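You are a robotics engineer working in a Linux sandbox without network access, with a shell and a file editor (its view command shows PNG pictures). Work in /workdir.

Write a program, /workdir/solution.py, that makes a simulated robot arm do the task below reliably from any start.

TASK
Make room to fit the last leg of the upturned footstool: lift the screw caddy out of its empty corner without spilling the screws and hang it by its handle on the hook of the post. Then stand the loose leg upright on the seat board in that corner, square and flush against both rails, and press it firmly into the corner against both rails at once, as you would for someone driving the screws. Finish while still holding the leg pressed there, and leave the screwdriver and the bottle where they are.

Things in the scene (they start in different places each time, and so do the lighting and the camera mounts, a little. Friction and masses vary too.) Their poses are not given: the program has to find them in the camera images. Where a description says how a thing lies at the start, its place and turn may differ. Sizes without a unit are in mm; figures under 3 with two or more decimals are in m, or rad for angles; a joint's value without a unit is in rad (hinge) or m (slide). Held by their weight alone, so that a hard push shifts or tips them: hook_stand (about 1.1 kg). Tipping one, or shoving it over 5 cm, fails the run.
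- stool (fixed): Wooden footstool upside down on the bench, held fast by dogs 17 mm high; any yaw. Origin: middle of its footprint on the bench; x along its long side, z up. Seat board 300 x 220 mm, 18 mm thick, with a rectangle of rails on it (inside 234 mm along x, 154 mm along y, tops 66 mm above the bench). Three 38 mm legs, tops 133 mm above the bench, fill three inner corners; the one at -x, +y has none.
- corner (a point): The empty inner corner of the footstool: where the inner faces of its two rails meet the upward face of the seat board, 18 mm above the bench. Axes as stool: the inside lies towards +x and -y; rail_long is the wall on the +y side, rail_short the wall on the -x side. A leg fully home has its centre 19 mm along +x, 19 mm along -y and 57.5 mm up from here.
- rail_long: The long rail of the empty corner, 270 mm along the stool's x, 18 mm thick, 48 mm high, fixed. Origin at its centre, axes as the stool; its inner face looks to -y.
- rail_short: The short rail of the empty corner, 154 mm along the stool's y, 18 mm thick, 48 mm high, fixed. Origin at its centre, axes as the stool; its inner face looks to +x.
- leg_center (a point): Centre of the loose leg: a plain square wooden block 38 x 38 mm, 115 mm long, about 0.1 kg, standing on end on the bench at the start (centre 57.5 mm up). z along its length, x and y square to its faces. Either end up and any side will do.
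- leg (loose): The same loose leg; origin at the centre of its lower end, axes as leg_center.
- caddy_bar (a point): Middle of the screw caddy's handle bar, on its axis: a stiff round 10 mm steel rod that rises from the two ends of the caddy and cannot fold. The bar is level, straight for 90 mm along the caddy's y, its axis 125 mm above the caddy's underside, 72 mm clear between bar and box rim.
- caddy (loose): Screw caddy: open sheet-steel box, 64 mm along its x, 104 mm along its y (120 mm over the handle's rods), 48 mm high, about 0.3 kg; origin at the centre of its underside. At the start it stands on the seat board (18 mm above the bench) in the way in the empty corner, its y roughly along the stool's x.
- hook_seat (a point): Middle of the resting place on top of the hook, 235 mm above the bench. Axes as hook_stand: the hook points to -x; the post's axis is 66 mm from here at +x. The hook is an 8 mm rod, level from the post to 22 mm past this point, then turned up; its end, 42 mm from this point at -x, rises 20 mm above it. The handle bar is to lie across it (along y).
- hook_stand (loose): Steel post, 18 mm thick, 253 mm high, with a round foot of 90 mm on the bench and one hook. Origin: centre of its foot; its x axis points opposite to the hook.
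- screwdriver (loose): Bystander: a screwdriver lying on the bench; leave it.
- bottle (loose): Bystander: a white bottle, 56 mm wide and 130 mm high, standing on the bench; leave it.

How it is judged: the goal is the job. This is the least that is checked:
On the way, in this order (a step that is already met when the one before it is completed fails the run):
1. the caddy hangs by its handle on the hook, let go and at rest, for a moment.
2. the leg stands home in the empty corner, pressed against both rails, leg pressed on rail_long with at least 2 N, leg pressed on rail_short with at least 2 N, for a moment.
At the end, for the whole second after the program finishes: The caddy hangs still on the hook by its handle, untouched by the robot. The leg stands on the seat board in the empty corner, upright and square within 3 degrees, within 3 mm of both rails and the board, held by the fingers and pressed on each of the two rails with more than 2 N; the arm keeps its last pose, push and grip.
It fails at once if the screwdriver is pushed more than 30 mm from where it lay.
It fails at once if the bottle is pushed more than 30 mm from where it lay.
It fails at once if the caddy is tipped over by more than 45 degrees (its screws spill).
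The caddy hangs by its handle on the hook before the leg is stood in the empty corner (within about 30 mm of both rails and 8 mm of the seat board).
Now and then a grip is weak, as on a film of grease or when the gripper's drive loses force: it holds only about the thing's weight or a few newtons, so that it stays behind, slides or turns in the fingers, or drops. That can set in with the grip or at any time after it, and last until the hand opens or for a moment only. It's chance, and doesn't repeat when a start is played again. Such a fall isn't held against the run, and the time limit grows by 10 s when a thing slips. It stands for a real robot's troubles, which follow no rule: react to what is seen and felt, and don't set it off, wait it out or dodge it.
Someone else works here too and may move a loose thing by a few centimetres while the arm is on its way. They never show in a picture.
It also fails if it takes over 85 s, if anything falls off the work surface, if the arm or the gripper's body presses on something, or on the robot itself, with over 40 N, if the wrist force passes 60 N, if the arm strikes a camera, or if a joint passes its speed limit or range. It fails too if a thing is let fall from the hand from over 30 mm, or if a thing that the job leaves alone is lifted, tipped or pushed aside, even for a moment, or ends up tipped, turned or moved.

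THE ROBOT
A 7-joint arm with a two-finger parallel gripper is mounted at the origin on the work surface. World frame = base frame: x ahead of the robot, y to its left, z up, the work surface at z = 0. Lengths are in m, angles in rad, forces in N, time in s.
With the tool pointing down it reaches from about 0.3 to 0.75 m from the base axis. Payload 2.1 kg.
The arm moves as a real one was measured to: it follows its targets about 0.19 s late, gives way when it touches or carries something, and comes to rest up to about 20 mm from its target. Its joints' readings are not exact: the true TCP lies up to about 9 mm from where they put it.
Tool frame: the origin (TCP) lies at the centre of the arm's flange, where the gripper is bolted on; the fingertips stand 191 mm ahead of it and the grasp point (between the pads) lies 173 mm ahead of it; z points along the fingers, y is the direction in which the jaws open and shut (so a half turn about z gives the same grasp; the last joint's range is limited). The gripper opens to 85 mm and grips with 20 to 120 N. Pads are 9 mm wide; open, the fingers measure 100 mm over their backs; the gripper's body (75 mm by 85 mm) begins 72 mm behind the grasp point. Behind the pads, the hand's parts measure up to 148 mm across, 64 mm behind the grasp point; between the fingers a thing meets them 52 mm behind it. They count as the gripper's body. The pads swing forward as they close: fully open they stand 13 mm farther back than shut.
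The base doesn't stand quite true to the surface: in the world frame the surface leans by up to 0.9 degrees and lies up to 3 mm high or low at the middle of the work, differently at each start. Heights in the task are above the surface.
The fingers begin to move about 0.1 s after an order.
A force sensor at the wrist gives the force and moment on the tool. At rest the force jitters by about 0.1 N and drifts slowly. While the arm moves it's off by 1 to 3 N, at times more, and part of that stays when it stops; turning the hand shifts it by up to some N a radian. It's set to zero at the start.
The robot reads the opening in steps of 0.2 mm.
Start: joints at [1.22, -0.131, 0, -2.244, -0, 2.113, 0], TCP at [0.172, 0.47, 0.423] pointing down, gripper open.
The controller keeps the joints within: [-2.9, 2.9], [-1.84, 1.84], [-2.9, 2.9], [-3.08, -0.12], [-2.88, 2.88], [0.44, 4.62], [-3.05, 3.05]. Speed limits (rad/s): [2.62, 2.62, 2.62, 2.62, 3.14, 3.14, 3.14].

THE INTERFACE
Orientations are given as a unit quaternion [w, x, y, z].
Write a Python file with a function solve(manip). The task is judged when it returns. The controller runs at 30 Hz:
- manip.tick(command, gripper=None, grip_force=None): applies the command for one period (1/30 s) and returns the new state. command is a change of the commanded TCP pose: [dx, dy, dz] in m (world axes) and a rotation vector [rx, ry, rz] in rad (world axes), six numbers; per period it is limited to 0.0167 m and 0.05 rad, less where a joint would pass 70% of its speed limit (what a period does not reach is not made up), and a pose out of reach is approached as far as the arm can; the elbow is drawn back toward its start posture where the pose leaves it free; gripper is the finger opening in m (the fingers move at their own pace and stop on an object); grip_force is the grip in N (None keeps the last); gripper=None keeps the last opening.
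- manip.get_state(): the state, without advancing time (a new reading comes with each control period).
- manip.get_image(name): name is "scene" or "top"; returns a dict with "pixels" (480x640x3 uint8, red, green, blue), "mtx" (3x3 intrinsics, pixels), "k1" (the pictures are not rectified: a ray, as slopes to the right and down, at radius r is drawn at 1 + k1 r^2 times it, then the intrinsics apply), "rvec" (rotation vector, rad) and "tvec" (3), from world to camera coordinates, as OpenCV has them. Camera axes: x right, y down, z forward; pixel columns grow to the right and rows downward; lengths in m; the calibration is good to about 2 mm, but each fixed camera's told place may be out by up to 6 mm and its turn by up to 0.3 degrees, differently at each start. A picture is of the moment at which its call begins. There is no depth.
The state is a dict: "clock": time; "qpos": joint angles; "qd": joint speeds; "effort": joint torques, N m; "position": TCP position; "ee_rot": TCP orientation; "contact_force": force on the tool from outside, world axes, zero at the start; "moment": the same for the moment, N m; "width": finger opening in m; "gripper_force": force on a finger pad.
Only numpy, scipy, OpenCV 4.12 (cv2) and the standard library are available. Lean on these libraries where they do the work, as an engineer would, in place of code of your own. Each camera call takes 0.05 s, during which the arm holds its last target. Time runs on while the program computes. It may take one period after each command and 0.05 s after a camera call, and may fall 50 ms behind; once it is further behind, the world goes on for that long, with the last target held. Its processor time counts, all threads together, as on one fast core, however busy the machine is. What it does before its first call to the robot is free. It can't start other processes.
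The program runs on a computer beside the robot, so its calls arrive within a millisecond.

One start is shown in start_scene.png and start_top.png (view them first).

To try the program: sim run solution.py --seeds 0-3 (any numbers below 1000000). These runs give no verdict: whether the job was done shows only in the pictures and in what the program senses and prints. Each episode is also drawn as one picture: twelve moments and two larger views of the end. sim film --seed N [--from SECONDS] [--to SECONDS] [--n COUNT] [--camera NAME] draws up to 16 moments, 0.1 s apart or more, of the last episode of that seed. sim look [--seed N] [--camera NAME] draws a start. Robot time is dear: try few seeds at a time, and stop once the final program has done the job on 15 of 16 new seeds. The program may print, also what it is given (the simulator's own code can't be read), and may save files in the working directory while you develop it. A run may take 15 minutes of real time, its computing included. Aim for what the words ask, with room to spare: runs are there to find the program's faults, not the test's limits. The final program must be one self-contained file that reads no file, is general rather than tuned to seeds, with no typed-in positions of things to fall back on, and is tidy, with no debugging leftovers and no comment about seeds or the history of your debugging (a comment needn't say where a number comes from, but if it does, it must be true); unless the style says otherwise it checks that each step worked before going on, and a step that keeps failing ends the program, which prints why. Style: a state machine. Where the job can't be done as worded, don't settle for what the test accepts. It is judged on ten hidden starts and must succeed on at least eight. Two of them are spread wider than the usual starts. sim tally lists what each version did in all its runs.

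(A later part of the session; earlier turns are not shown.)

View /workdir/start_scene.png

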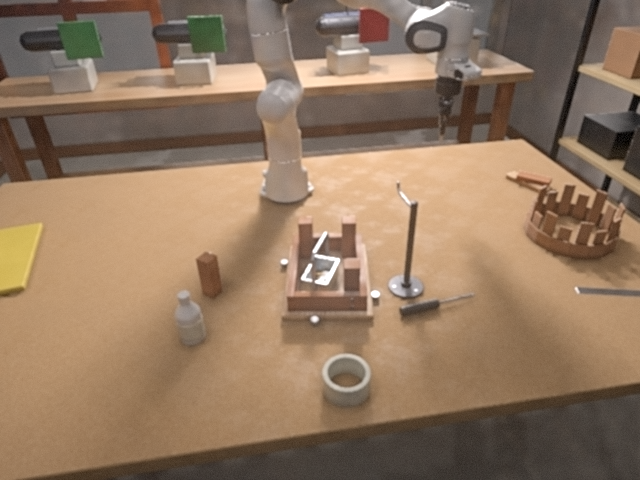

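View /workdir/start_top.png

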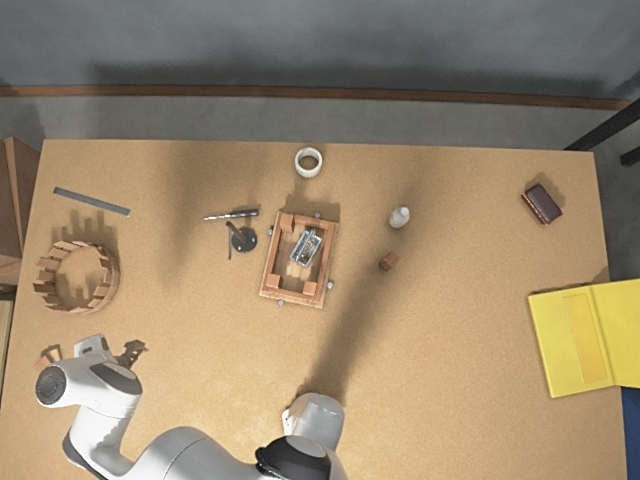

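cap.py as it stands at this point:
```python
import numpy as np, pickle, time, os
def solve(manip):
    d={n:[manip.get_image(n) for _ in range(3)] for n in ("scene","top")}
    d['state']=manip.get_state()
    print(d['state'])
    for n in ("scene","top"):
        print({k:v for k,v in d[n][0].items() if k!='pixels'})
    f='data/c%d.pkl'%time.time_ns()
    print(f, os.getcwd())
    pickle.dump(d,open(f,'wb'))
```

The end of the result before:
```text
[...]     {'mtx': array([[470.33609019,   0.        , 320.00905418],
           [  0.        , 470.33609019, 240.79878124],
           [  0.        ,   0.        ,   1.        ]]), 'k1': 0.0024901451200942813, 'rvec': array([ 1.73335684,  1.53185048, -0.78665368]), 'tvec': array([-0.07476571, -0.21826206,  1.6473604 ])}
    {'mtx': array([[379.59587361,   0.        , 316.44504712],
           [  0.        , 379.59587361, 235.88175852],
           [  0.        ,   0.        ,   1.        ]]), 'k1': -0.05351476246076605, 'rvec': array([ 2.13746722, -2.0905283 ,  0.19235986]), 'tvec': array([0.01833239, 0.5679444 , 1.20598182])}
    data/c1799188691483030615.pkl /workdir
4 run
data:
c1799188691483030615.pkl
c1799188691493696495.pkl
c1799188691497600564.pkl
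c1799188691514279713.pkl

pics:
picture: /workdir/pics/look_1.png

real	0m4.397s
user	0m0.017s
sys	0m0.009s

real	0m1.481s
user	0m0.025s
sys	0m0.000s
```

```bash
cd /workdir; rm data/*; cat > cap.py <<'E'
import numpy as np, pickle, time, os
def solve(manip):
    d={n:[manip.get_image(n) for _ in range(3)] for n in ("scene","top")}
    f='data/c%d.pkl'%time.time_ns()
    print(f)
    pickle.dump(d,open(f,'wb'))
E
cat > grab.sh <<'E'
sim run cap.py --seeds $1 | awk '/^seed/{s=$2; sub(":","",s)} /data\/c/{system("mv " $1 " data/s" s ".pkl")}'
E
bash grab.sh 0-15; cat > mont.py <<'E'
import pickle,cv2,numpy as np,sys
for n in('scene','top'):
  for k in range(2):
    ims=[pickle.load(open(f'data/s{s}.pkl','rb'))[n][0]['pixels'][...,::-1] for s in range(k*8,k*8+8)]
    ims=[i[100:440,80:560] if n=='scene' else i[100:440,80:560] for i in ims]+[np.zeros((340,480,3),np.uint8)]
    cv2.imwrite(f'pics/m_{n}{k}.png',np.vstack([np.hstack(ims[i*3:i*3+3]) for i in range(3)]))
E
python3 mont.py
```

View /workdir/pics/m_scene0.png

View /workdir/pics/m_top0.png

View /workdir/pics/m_scene1.png

View /workdir/pics/m_top1.png

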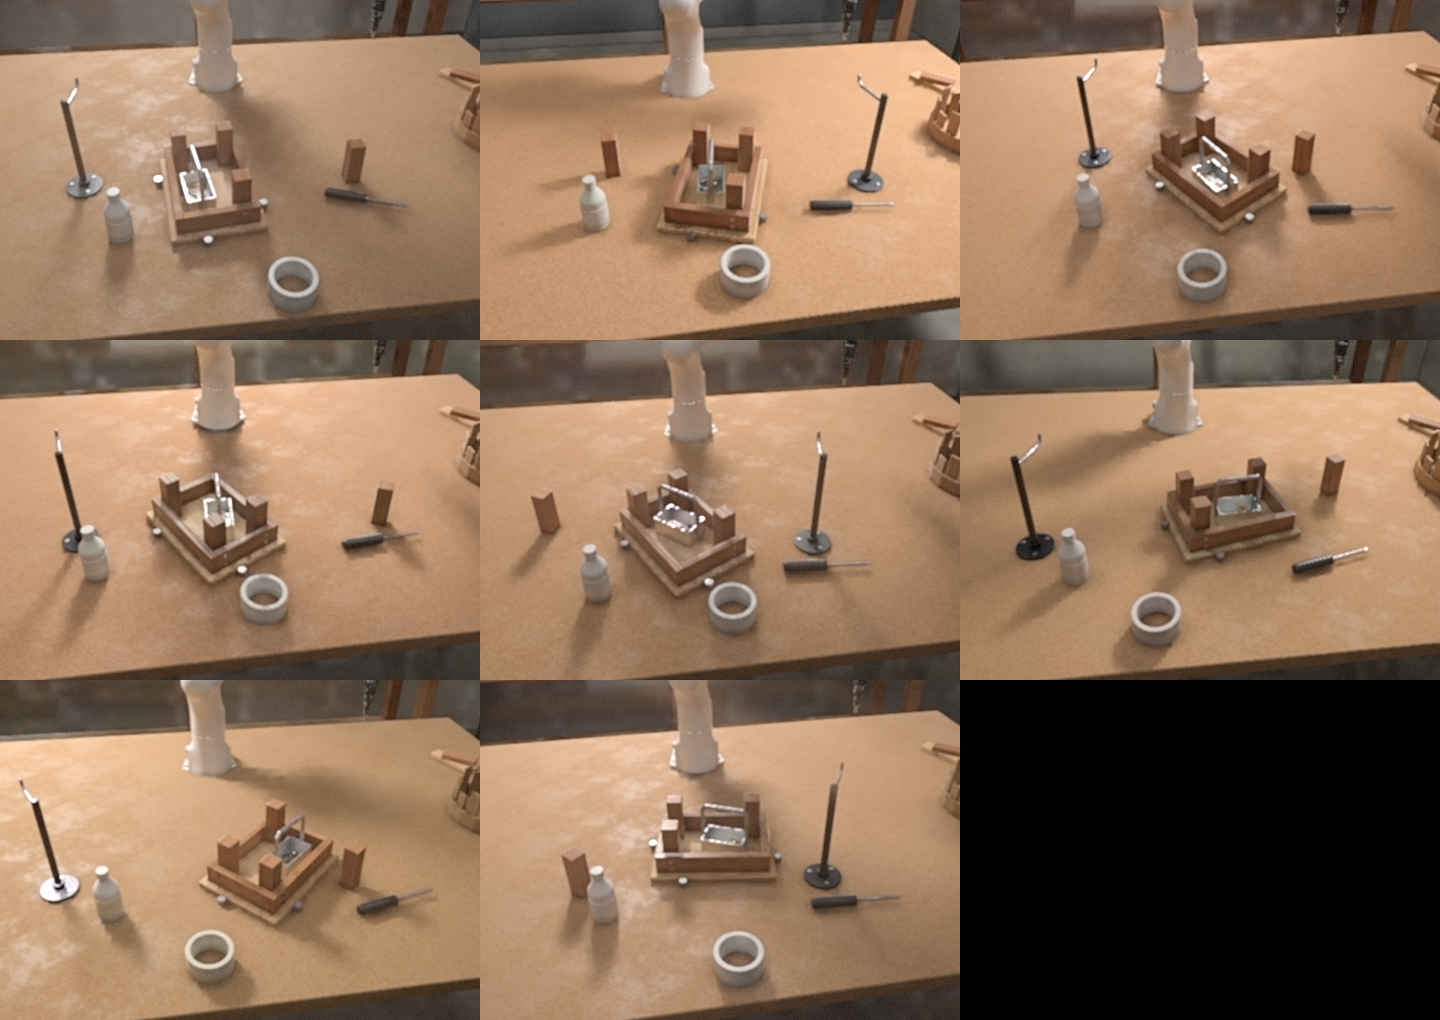

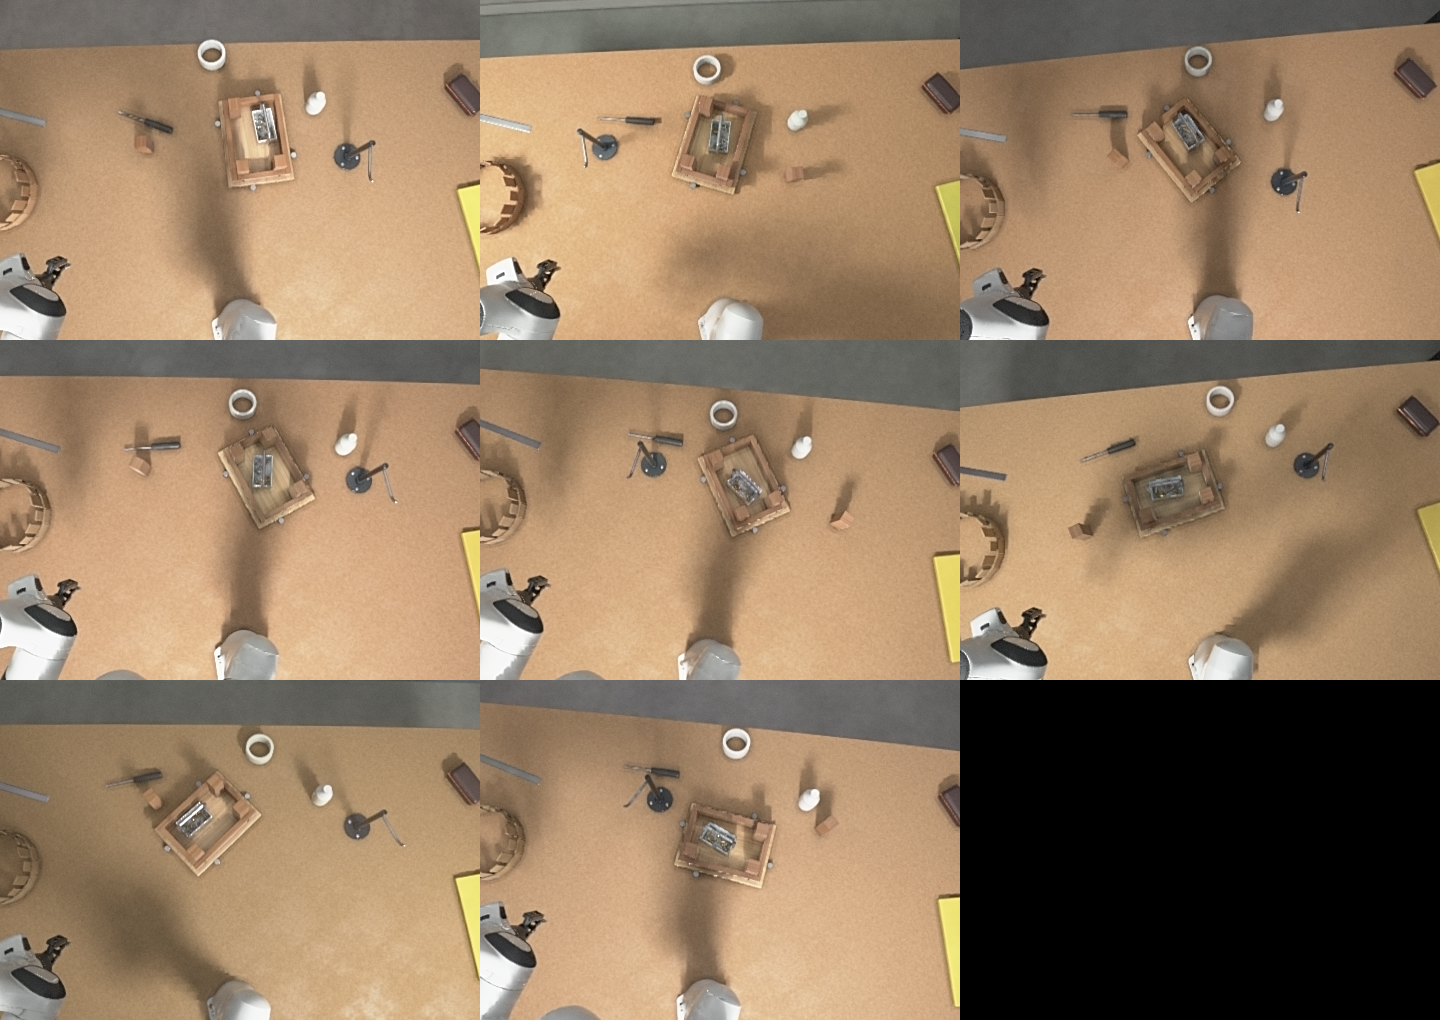

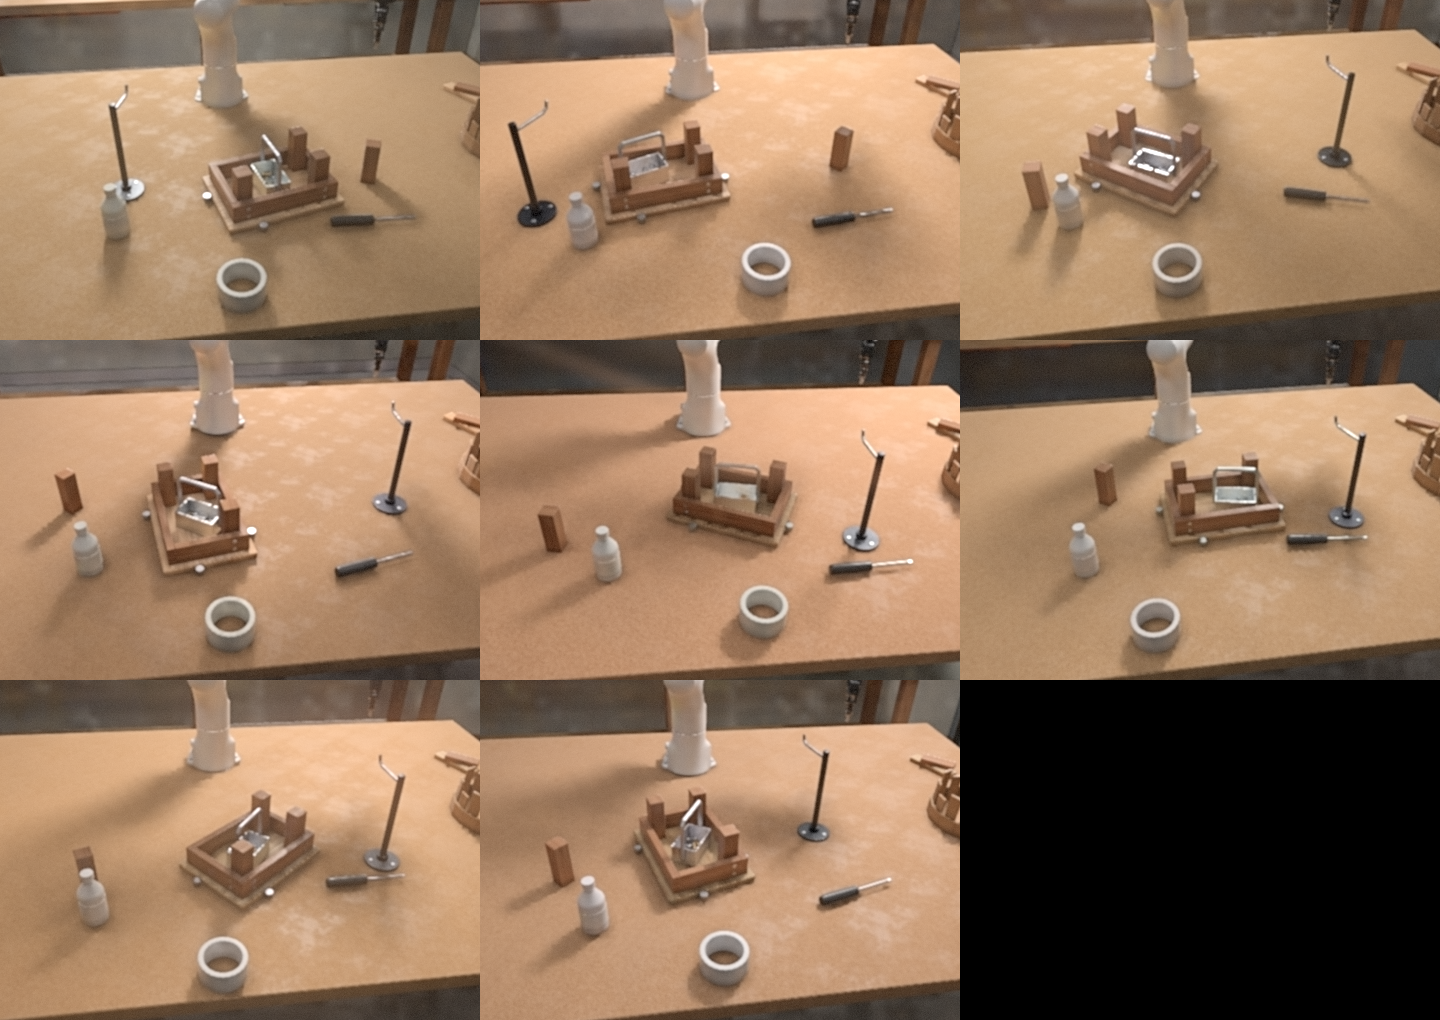

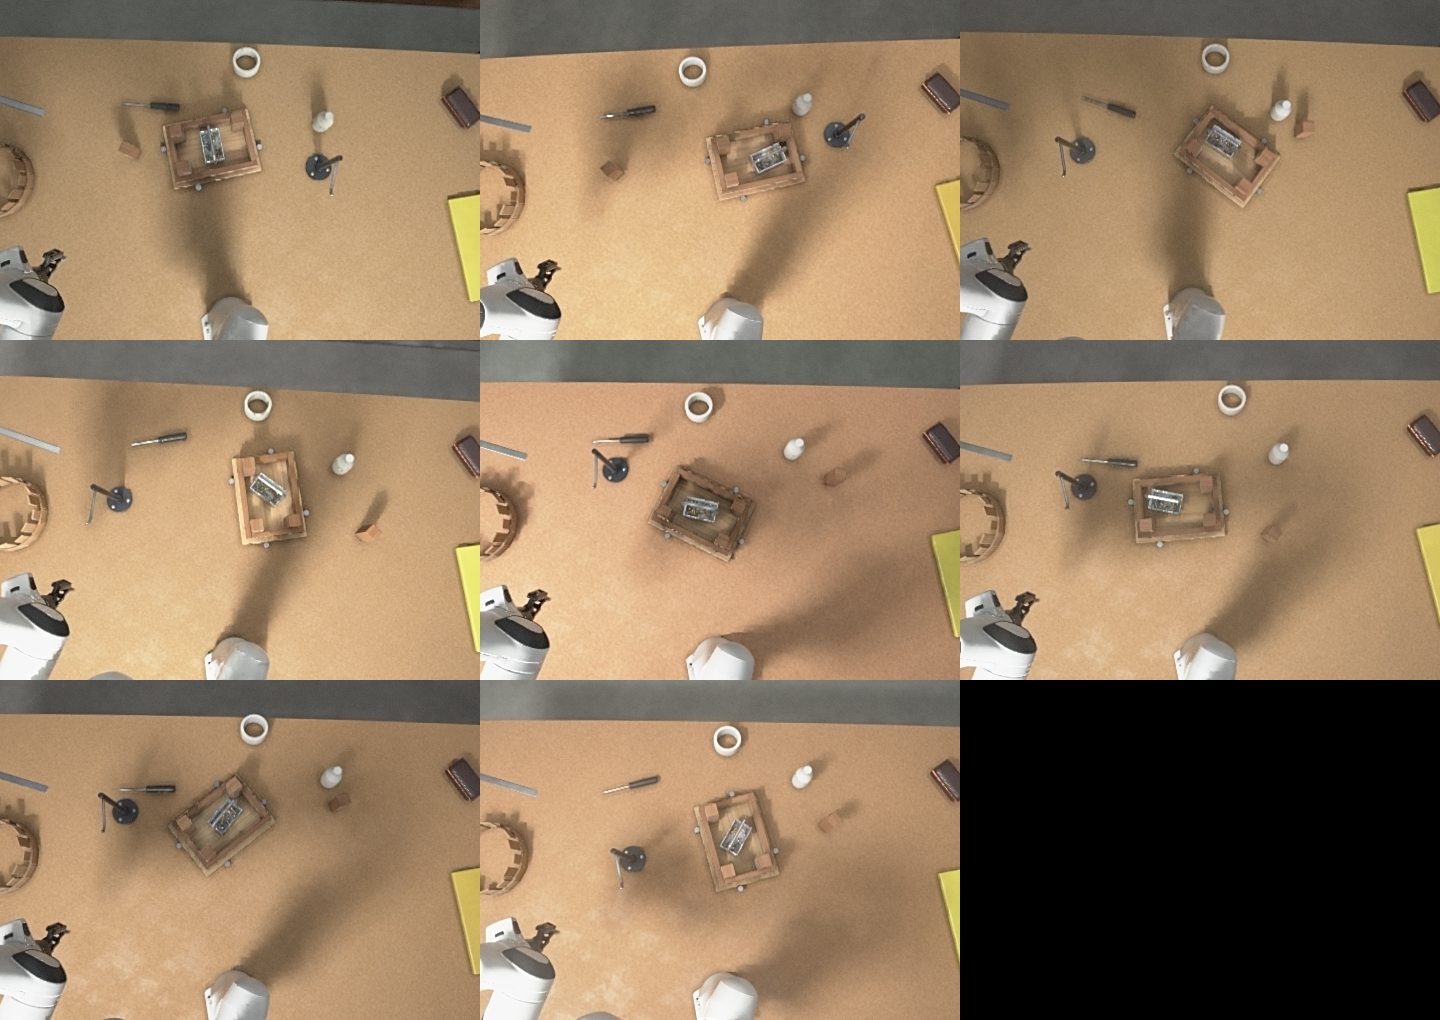

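```bash
cd /workdir; cat > z.py <<'E'
import pickle,cv2,numpy as np,sys
rows=[]
for s in (0,12,14):
    d=pickle.load(open(f'data/s{s}.pkl','rb'))
    r=[]
    for n,(y,x) in(('scene',(170,130)),('top',(160,170))):
        a=np.array([i['pixels'] for i in d[n]],float); print(a.std(0,ddof=1).mean())
        R=cv2.Rodrigues(d[n][0]['rvec'])[0];print(-R.T@d[n][0]['tvec'])
        r.append(cv2.resize(a.mean(0).astype(np.uint8)[y:y+180,x:x+(380 if n=='scene' else 300),::-1],None,fx=3,fy=3,interpolation=cv2.INTER_CUBIC))
    rows.append(np.hstack(r))
cv2.imwrite('pics/z.png',np.vstack(rows))
E
python3 z.py
```

View /workdir/pics/z.png

View /workdir/pics/look_1.png

```text
1.8986681403941768
[ 1.45713282 -0.09950261  0.78672289]
1.4852330150311992
[ 0.33745278 -0.00295952  1.27402569]
1.8195703571852953
[ 1.45567786 -0.08149188  0.79174734]
1.4965923508766077
[0.32653735 0.03410259 1.28456997]
1.7110749485656682
[ 1.4703774  -0.09887222  0.77132718]
1.5929072301908511
[0.34184706 0.02505157 1.28836252]
```

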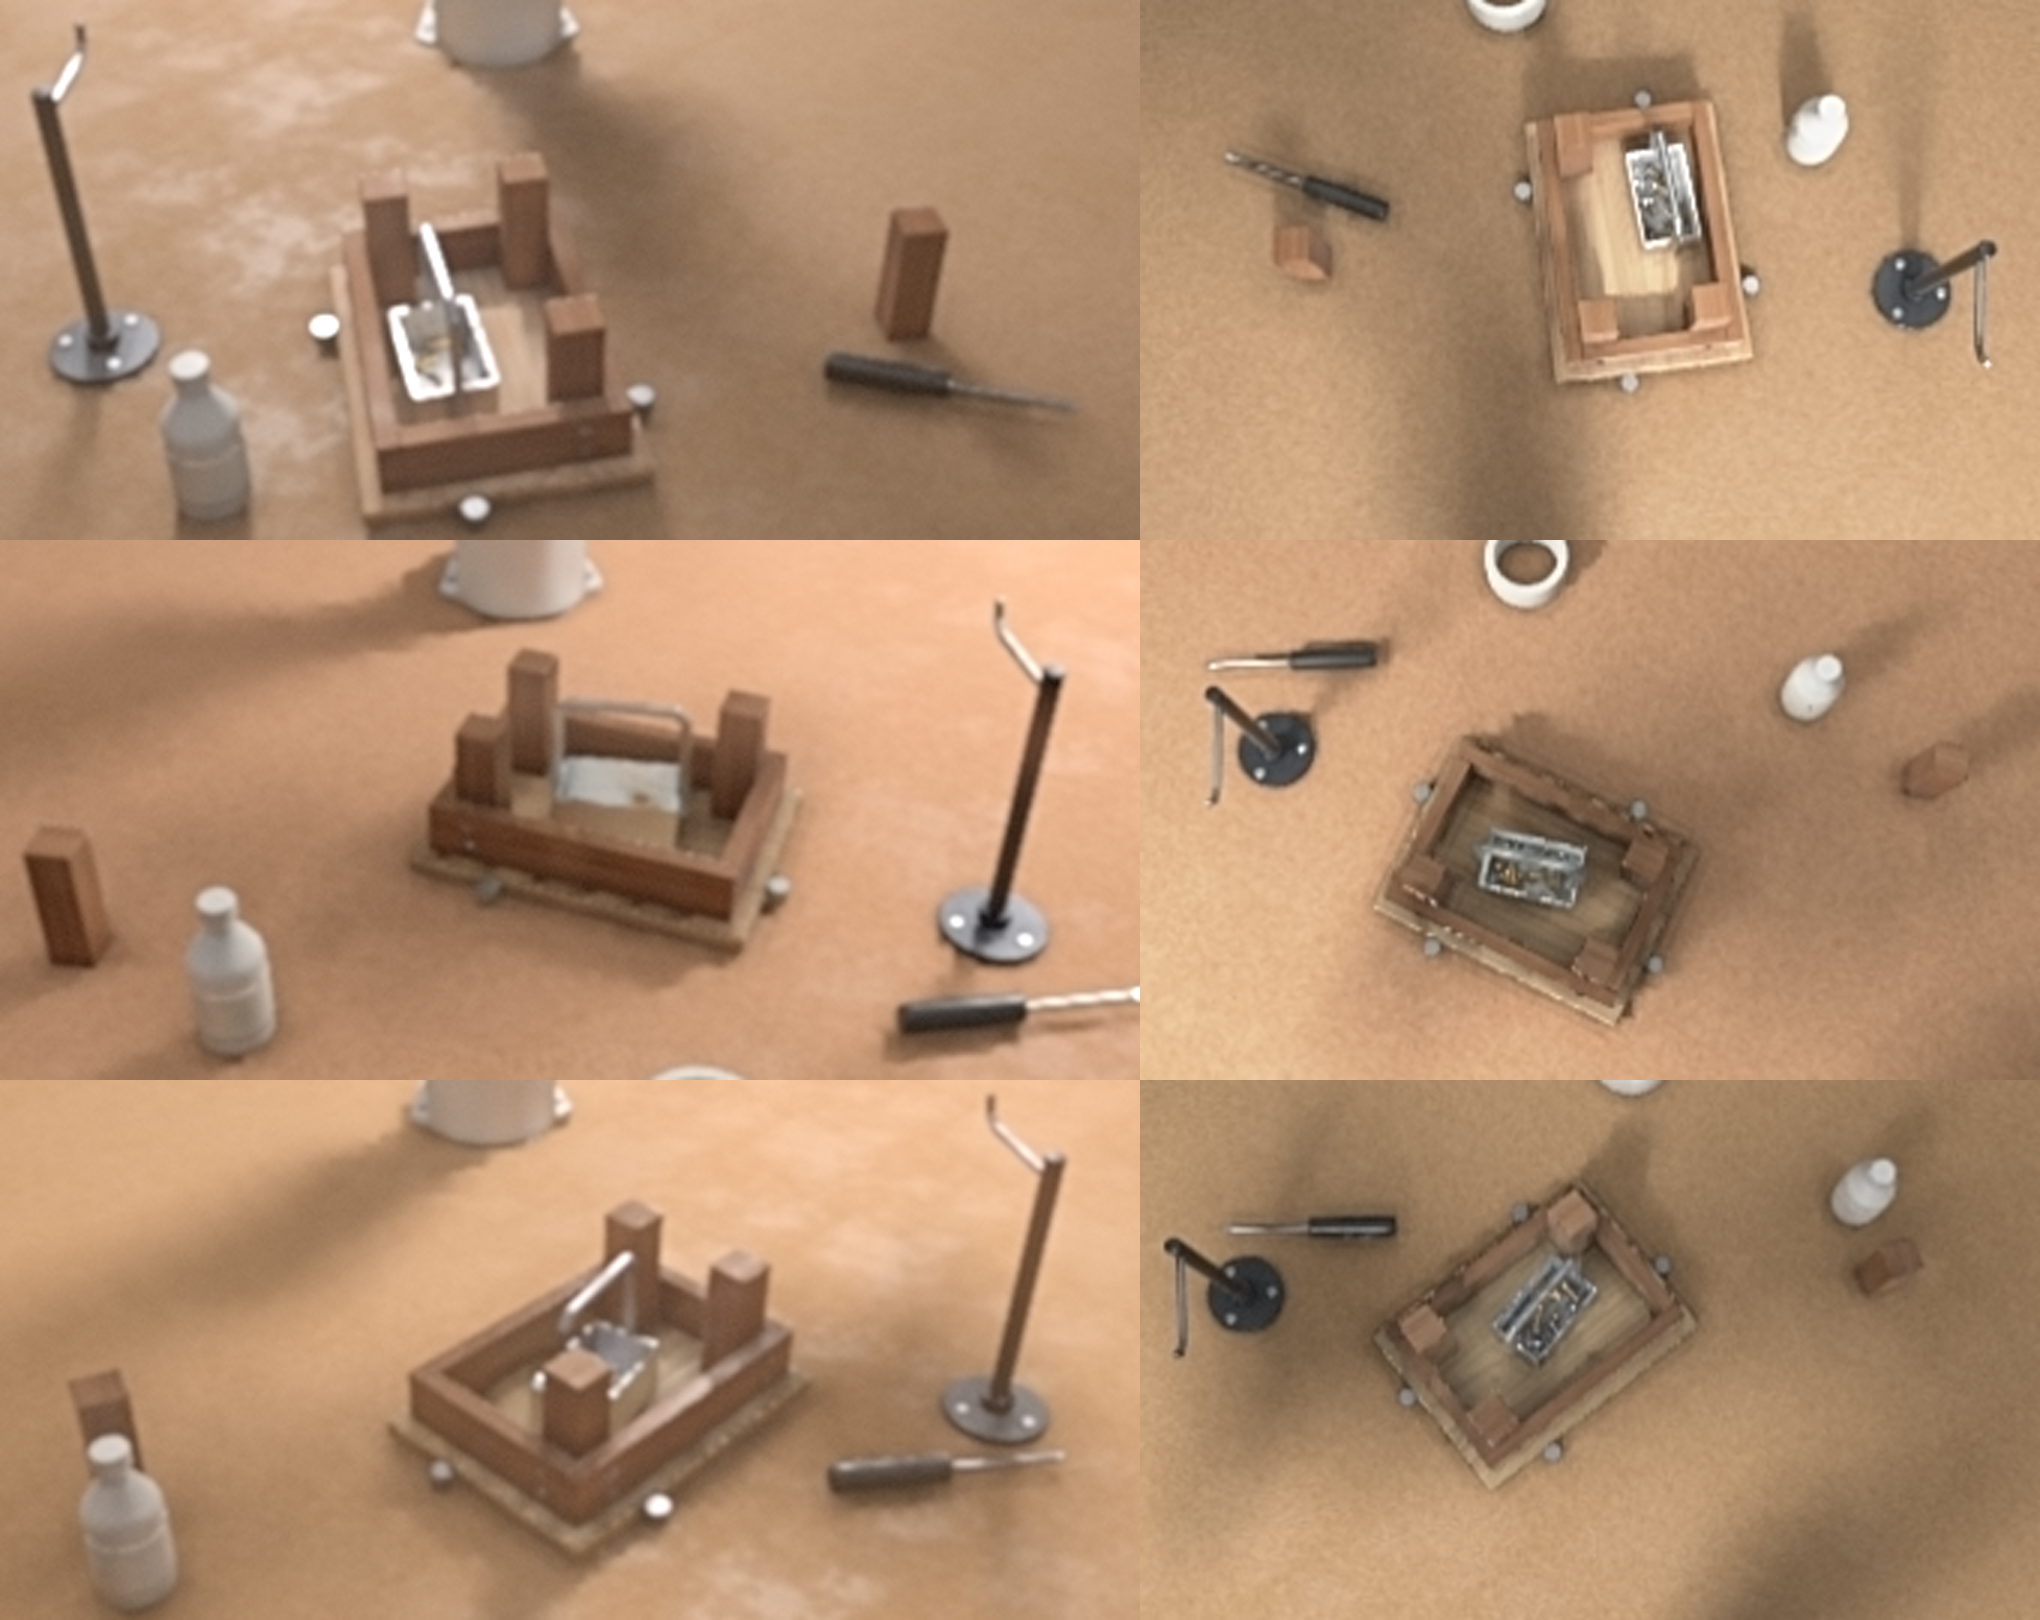

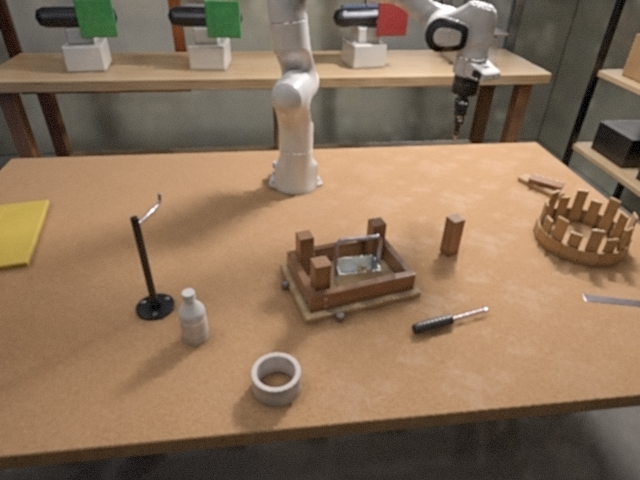

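```bash
cd /workdir; cat > probe.py <<'E'
import numpy as np, pickle
from scipy.spatial.transform import Rotation as R
def solve(m):
    s=m.get_state(); log=[]; ims=[]
    rot=lambda s:R.from_quat(np.roll(s['ee_rot'],-1))
    c=dict(p=s['position'].copy(),r=rot(s))
    def tick(p,r,g=None):
        s=m.tick(np.r_[p-c['p'],(r*c['r'].inv()).as_rotvec()],g); c['p']=p;c['r']=r
        log.append(dict(s,cp=p,cr=r.as_quat()))
    def go(p,yaw,T,g=None,w=1.0,pic=True):
        p0,r0=c['p'],c['r']; r1=R.from_euler('xz',[np.pi,yaw]); d=(r1*r0.inv()).as_rotvec(); n=int(T*30)
        for i in range(1,n+1):
            u=i/n;u=u**3*(10-15*u+6*u*u)
            tick(p0+u*(np.array(p)-p0),R.from_rotvec(u*d)*r0,g)
        for i in range(int(w*30)): tick(c['p'],c['r'])
        s=m.get_state()
        print(round(s['clock'],1),np.round((s['position']-c['p'])*1e3,1),np.round((rot(s)*c['r'].inv()).as_rotvec(degrees=True),2),s['contact_force'].round(2),s['moment'].round(3),s['width'],s['gripper_force'],s['qpos'].round(2))
        if pic: ims.append(dict(state=s,scene=[m.get_image('scene')],top=[m.get_image('top')]))
    go([.53,.3,.36],0,2)
    go([.53,.3,.36],1.2,1.5)
    go([.57,-.08,.38],0,2,.045)
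    go([.57,-.08,.38],-1.0,1.5,.045)
    go([.35,-.1,.48],-1.57,1.5,.01,pic=False)
    go([.33,-.33,.48],-1.57,1.5,.01)
    go([.35,0,.48],0,2,.0,pic=False)
    go([.4,.2,.3],0,2,.0)
    for d in ([.02,0,0],[-.02,0,0],[0,.02,0],[0,-.02,0],[0,0,-.02],[0,0,.02]):
        go(c['p']+d,0,1.5,w=.5,pic=False)
    pickle.dump((log,ims),open('data/probe.pkl','wb'))
E
sim run probe.py --seeds 0; cat > z.py <<'E'
import pickle,cv2,numpy as np
log,ims=pickle.load(open('data/probe.pkl','rb'))
rows=[]
for n in('scene','top'):
    r=[]
    for d in ims:
        i=d[n][0]; u=cv2.projectPoints(d['state']['position']-[0,0,.15],i['rvec'],i['tvec'],i['mtx'],np.array([i['k1'],0,0,0]))[0].ravel()
        r.append(cv2.resize(cv2.getRectSubPix(i['pixels'],(110,110),tuple(u))[...,::-1],None,fx=4,fy=4,interpolation=cv2.INTER_CUBIC))
    rows+= [np.hstack(r[:3]),np.hstack(r[3:])]
cv2.imwrite('pics/z.png',np.vstack(rows))
E
python3 z.py
```

View /workdir/pics/z.png

```text
seed 0: ran (35.9 s)
  peaks (forces smoothed over 0.04 s; joint_speed as a share of its limit): {'wrist_N': 1.22, 'joint_speed': 0.45}
  printed:
    3.0 [-4.2 -2.5 -3.8] [ 0.27 -0.37  1.1 ] [ 5.3  -5.81  0.05] [-0.148 -0.202 -0.072] 0.085466 0.0 [ 0.71  0.25 -0.2  -1.95  0.06  2.2   0.45]
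    5.6 [-4.5  0.1 -5.1] [ 0.7   0.02 -1.36] [ 0.07 -0.33 -0.02] [-0.04  -0.002  0.004] 0.085466 0.0 [ 0.54  0.25 -0.03 -1.95  0.02  2.2  -0.67]
    8.7 [-4.7  0.3 -4.2] [-0.15 -0.81  1.23] [ 5.3  -5.39  0.15] [-0.152 -0.176 -0.072] 0.044998 0.0 [ 0.07  0.13 -0.21 -2.07  0.03  2.2  -0.18]
    11.3 [-4.3  0.6 -4.5] [ 0.39 -0.87  1.02] [ 3.150e+00 -1.154e+01 -1.000e-02] [-0.371 -0.162 -0.12 ] 0.044998 0.0 [-0.01  0.13 -0.13 -2.06  0.03  2.2   0.82]
    13.9 [ 4.2 -1.4 -1.9] [ 0.64 -0.43  1.16] [ -0.14 -13.07   0.05] [-0.462 -0.087 -0.119] 0.009966000000000001 0.0 [-0.2  -0.6  -0.07 -2.52 -0.03  1.93  1.3 ]
    16.4 [-3.4  4.8 -2.9] [-0.32  0.63 -0.8 ] [ -0.47 -13.    -0.12] [-0.43  -0.088 -0.126] 0.009966000000000001 0.0 [-0.54 -0.3  -0.22 -2.27 -0.08  1.97  0.87]
    19.5 [ 6.1  0.  -2.4] [-0.31 -0.4  -0.88] [ 5.27 -5.59  0.01] [-0.153 -0.198 -0.067] 0.0 0.0 [-0.05 -0.64  0.05 -2.55  0.02  1.92 -0.01]
    22.5 [-4.7 -4.2 -0.4] [0.48 0.58 0.74] [ 5.3  -5.24 -0.09] [-0.146 -0.215 -0.055] 0.0 0.0 [ 0.28 -0.1   0.19 -2.57  0.05  2.46  0.41]
    24.6 [-5.4 -4.  -0.7] [0.66 0.28 0.48] [ 5.36 -5.4   0.02] [-0.156 -0.214 -0.066] 0.0 0.0 [ 0.35 -0.06  0.09 -2.52  0.03  2.46  0.41]
    26.6 [ 5.6  1.  -5.1] [0.42 0.96 0.79] [ 5.24 -5.5  -0.13] [-0.161 -0.235 -0.055] 0.0 0.0 [ 0.41 -0.06  0.05 -2.53  0.03  2.46  0.43]
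    28.6 [-2.1 -3.  -4.5] [0.44 0.9  0.75] [ 5.5  -5.34 -0.17] [-0.165 -0.23  -0.063] 0.0 0.0 [ 0.46 -0.06  0.04 -2.53  0.03  2.46  0.47]
    30.6 [ 4.2  3.8 -5.1] [ 0.2   0.86 -0.67] [ 5.42 -5.47  0.16] [-0.141 -0.231 -0.066] 0.0 0.0 [ 0.46 -0.06  0.01 -2.53  0.02  2.46  0.47]
    32.6 [-0.6  1.   1.6] [ 0.22  0.74 -0.7 ] [ 5.21 -5.44  0.23] [-0.15  -0.228 -0.055] 0.0 0.0 [ 0.46 -0.04  0.01 -2.56  0.02  2.51  0.47]
    34.6 [ 0.2  1.4 -8. ] [ 0.79 -0.39 -0.69] [ 5.3  -5.5  -0.04] [-0.166 -0.207 -0.07 ] 0.0 0.0 [ 0.46 -0.07  0.01 -2.56  0.02  2.5   0.47]
seed 0 drawn, picture: /workdir/pics/film_21_0.png
1 run
```

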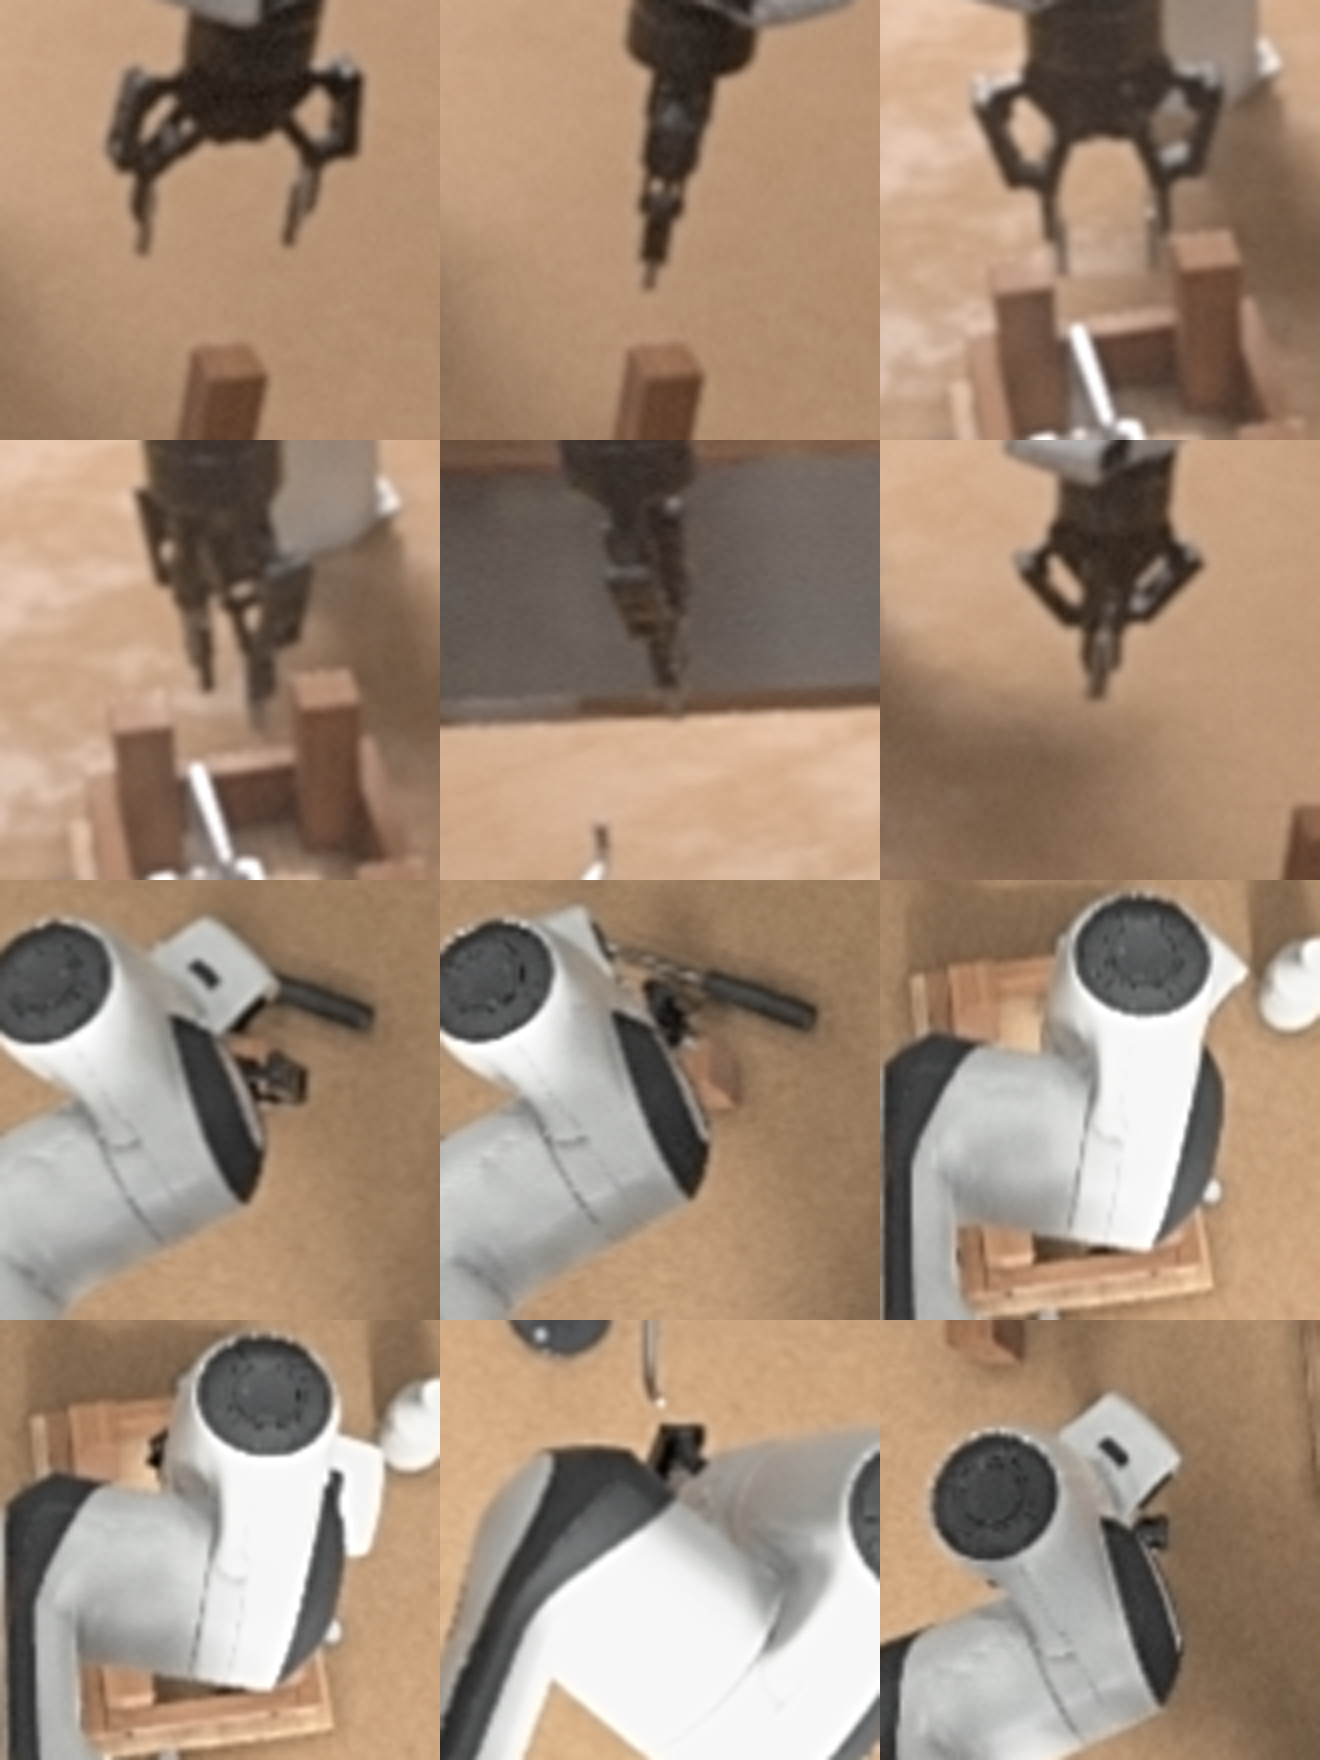

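```bash
cd /workdir; cat > pl.py <<'E'
import numpy as np,cv2
def plot(t,panels,f,W=1600,H=210):
    out=[];t=np.array(t)
    for name,Y in panels:
        Y=np.array(Y,float).reshape(len(t),-1);im=np.full((H,W,3),255,np.uint8);lo,hi=Y.min(),Y.max()+1e-9
        X=lambda t:60+(t-T0)/(T1-T0)*(W-70);T0,T1=t[0],t[-1];Z=lambda y:H-15-(y-lo)/(hi-lo)*(H-30)
        for k in range(int(T0)+1,int(T1)+1,1 if T1-T0<45 else 2):
            cv2.line(im,(int(X(k)),0),(int(X(k)),H),(230,)*3);cv2.putText(im,str(k),(int(X(k)),H-2),0,.35,(0,0,0))
        for y in np.linspace(lo,hi,5): cv2.line(im,(60,int(Z(y))),(W,int(Z(y))),(230,)*3);cv2.putText(im,'%.3g'%y,(0,int(Z(y))),0,.4,(0,0,0))
        if lo<0<hi: cv2.line(im,(60,int(Z(0))),(W,int(Z(0))),(150,)*3)
        for j in range(Y.shape[1]): cv2.polylines(im,[np.c_[X(t),Z(Y[:,j])].astype(np.int32)],False,[(0,0,220),(0,160,0),(220,0,0),(0,0,0),(200,0,200),(0,180,180),(180,180,0)][j],1,cv2.LINE_AA)
        cv2.putText(im,name,(70,12),0,.5,(0,0,0));out.append(im)
    cv2.imwrite(f,np.vstack(out))
E
cat > z.py <<'E'
import pickle,numpy as np
from pl import plot
from scipy.spatial.transform import Rotation as R
log,ims=pickle.load(open('data/probe.pkl','rb'))
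g=lambda k:np.array([l[k] for l in log])
r=R.from_quat(np.roll(g('ee_rot'),-1,1))
M=r.as_matrix();A=np.concatenate([M,np.tile(np.eye(3),(len(M),1,1))],2).reshape(-1,6)
res=lambda k:(g(k).ravel()-A@np.linalg.lstsq(A,g(k).ravel(),rcond=None)[0]).reshape(-1,3)
print(np.linalg.lstsq(A,g('contact_force').ravel(),rcond=None)[0])
plot(g('clock'),[('perr',1e3*(g('position')-g('cp')).clip(-.02,.02)),('rerr',(r*R.from_quat(g('cr')).inv()).as_rotvec(degrees=True).clip(-3,3)),('F',g('contact_force')),('Fres',res('contact_force')),('Mres',res('moment')),('qd',g('qd').clip(-.2,.2)),('w',g('width'))],'pics/p.png')
E
python3 z.py
```

View /workdir/pics/p.png

```text
[ 6.64493913 -1.1283259   0.26109037 -1.37780456 -6.51416023  0.24737986]
```

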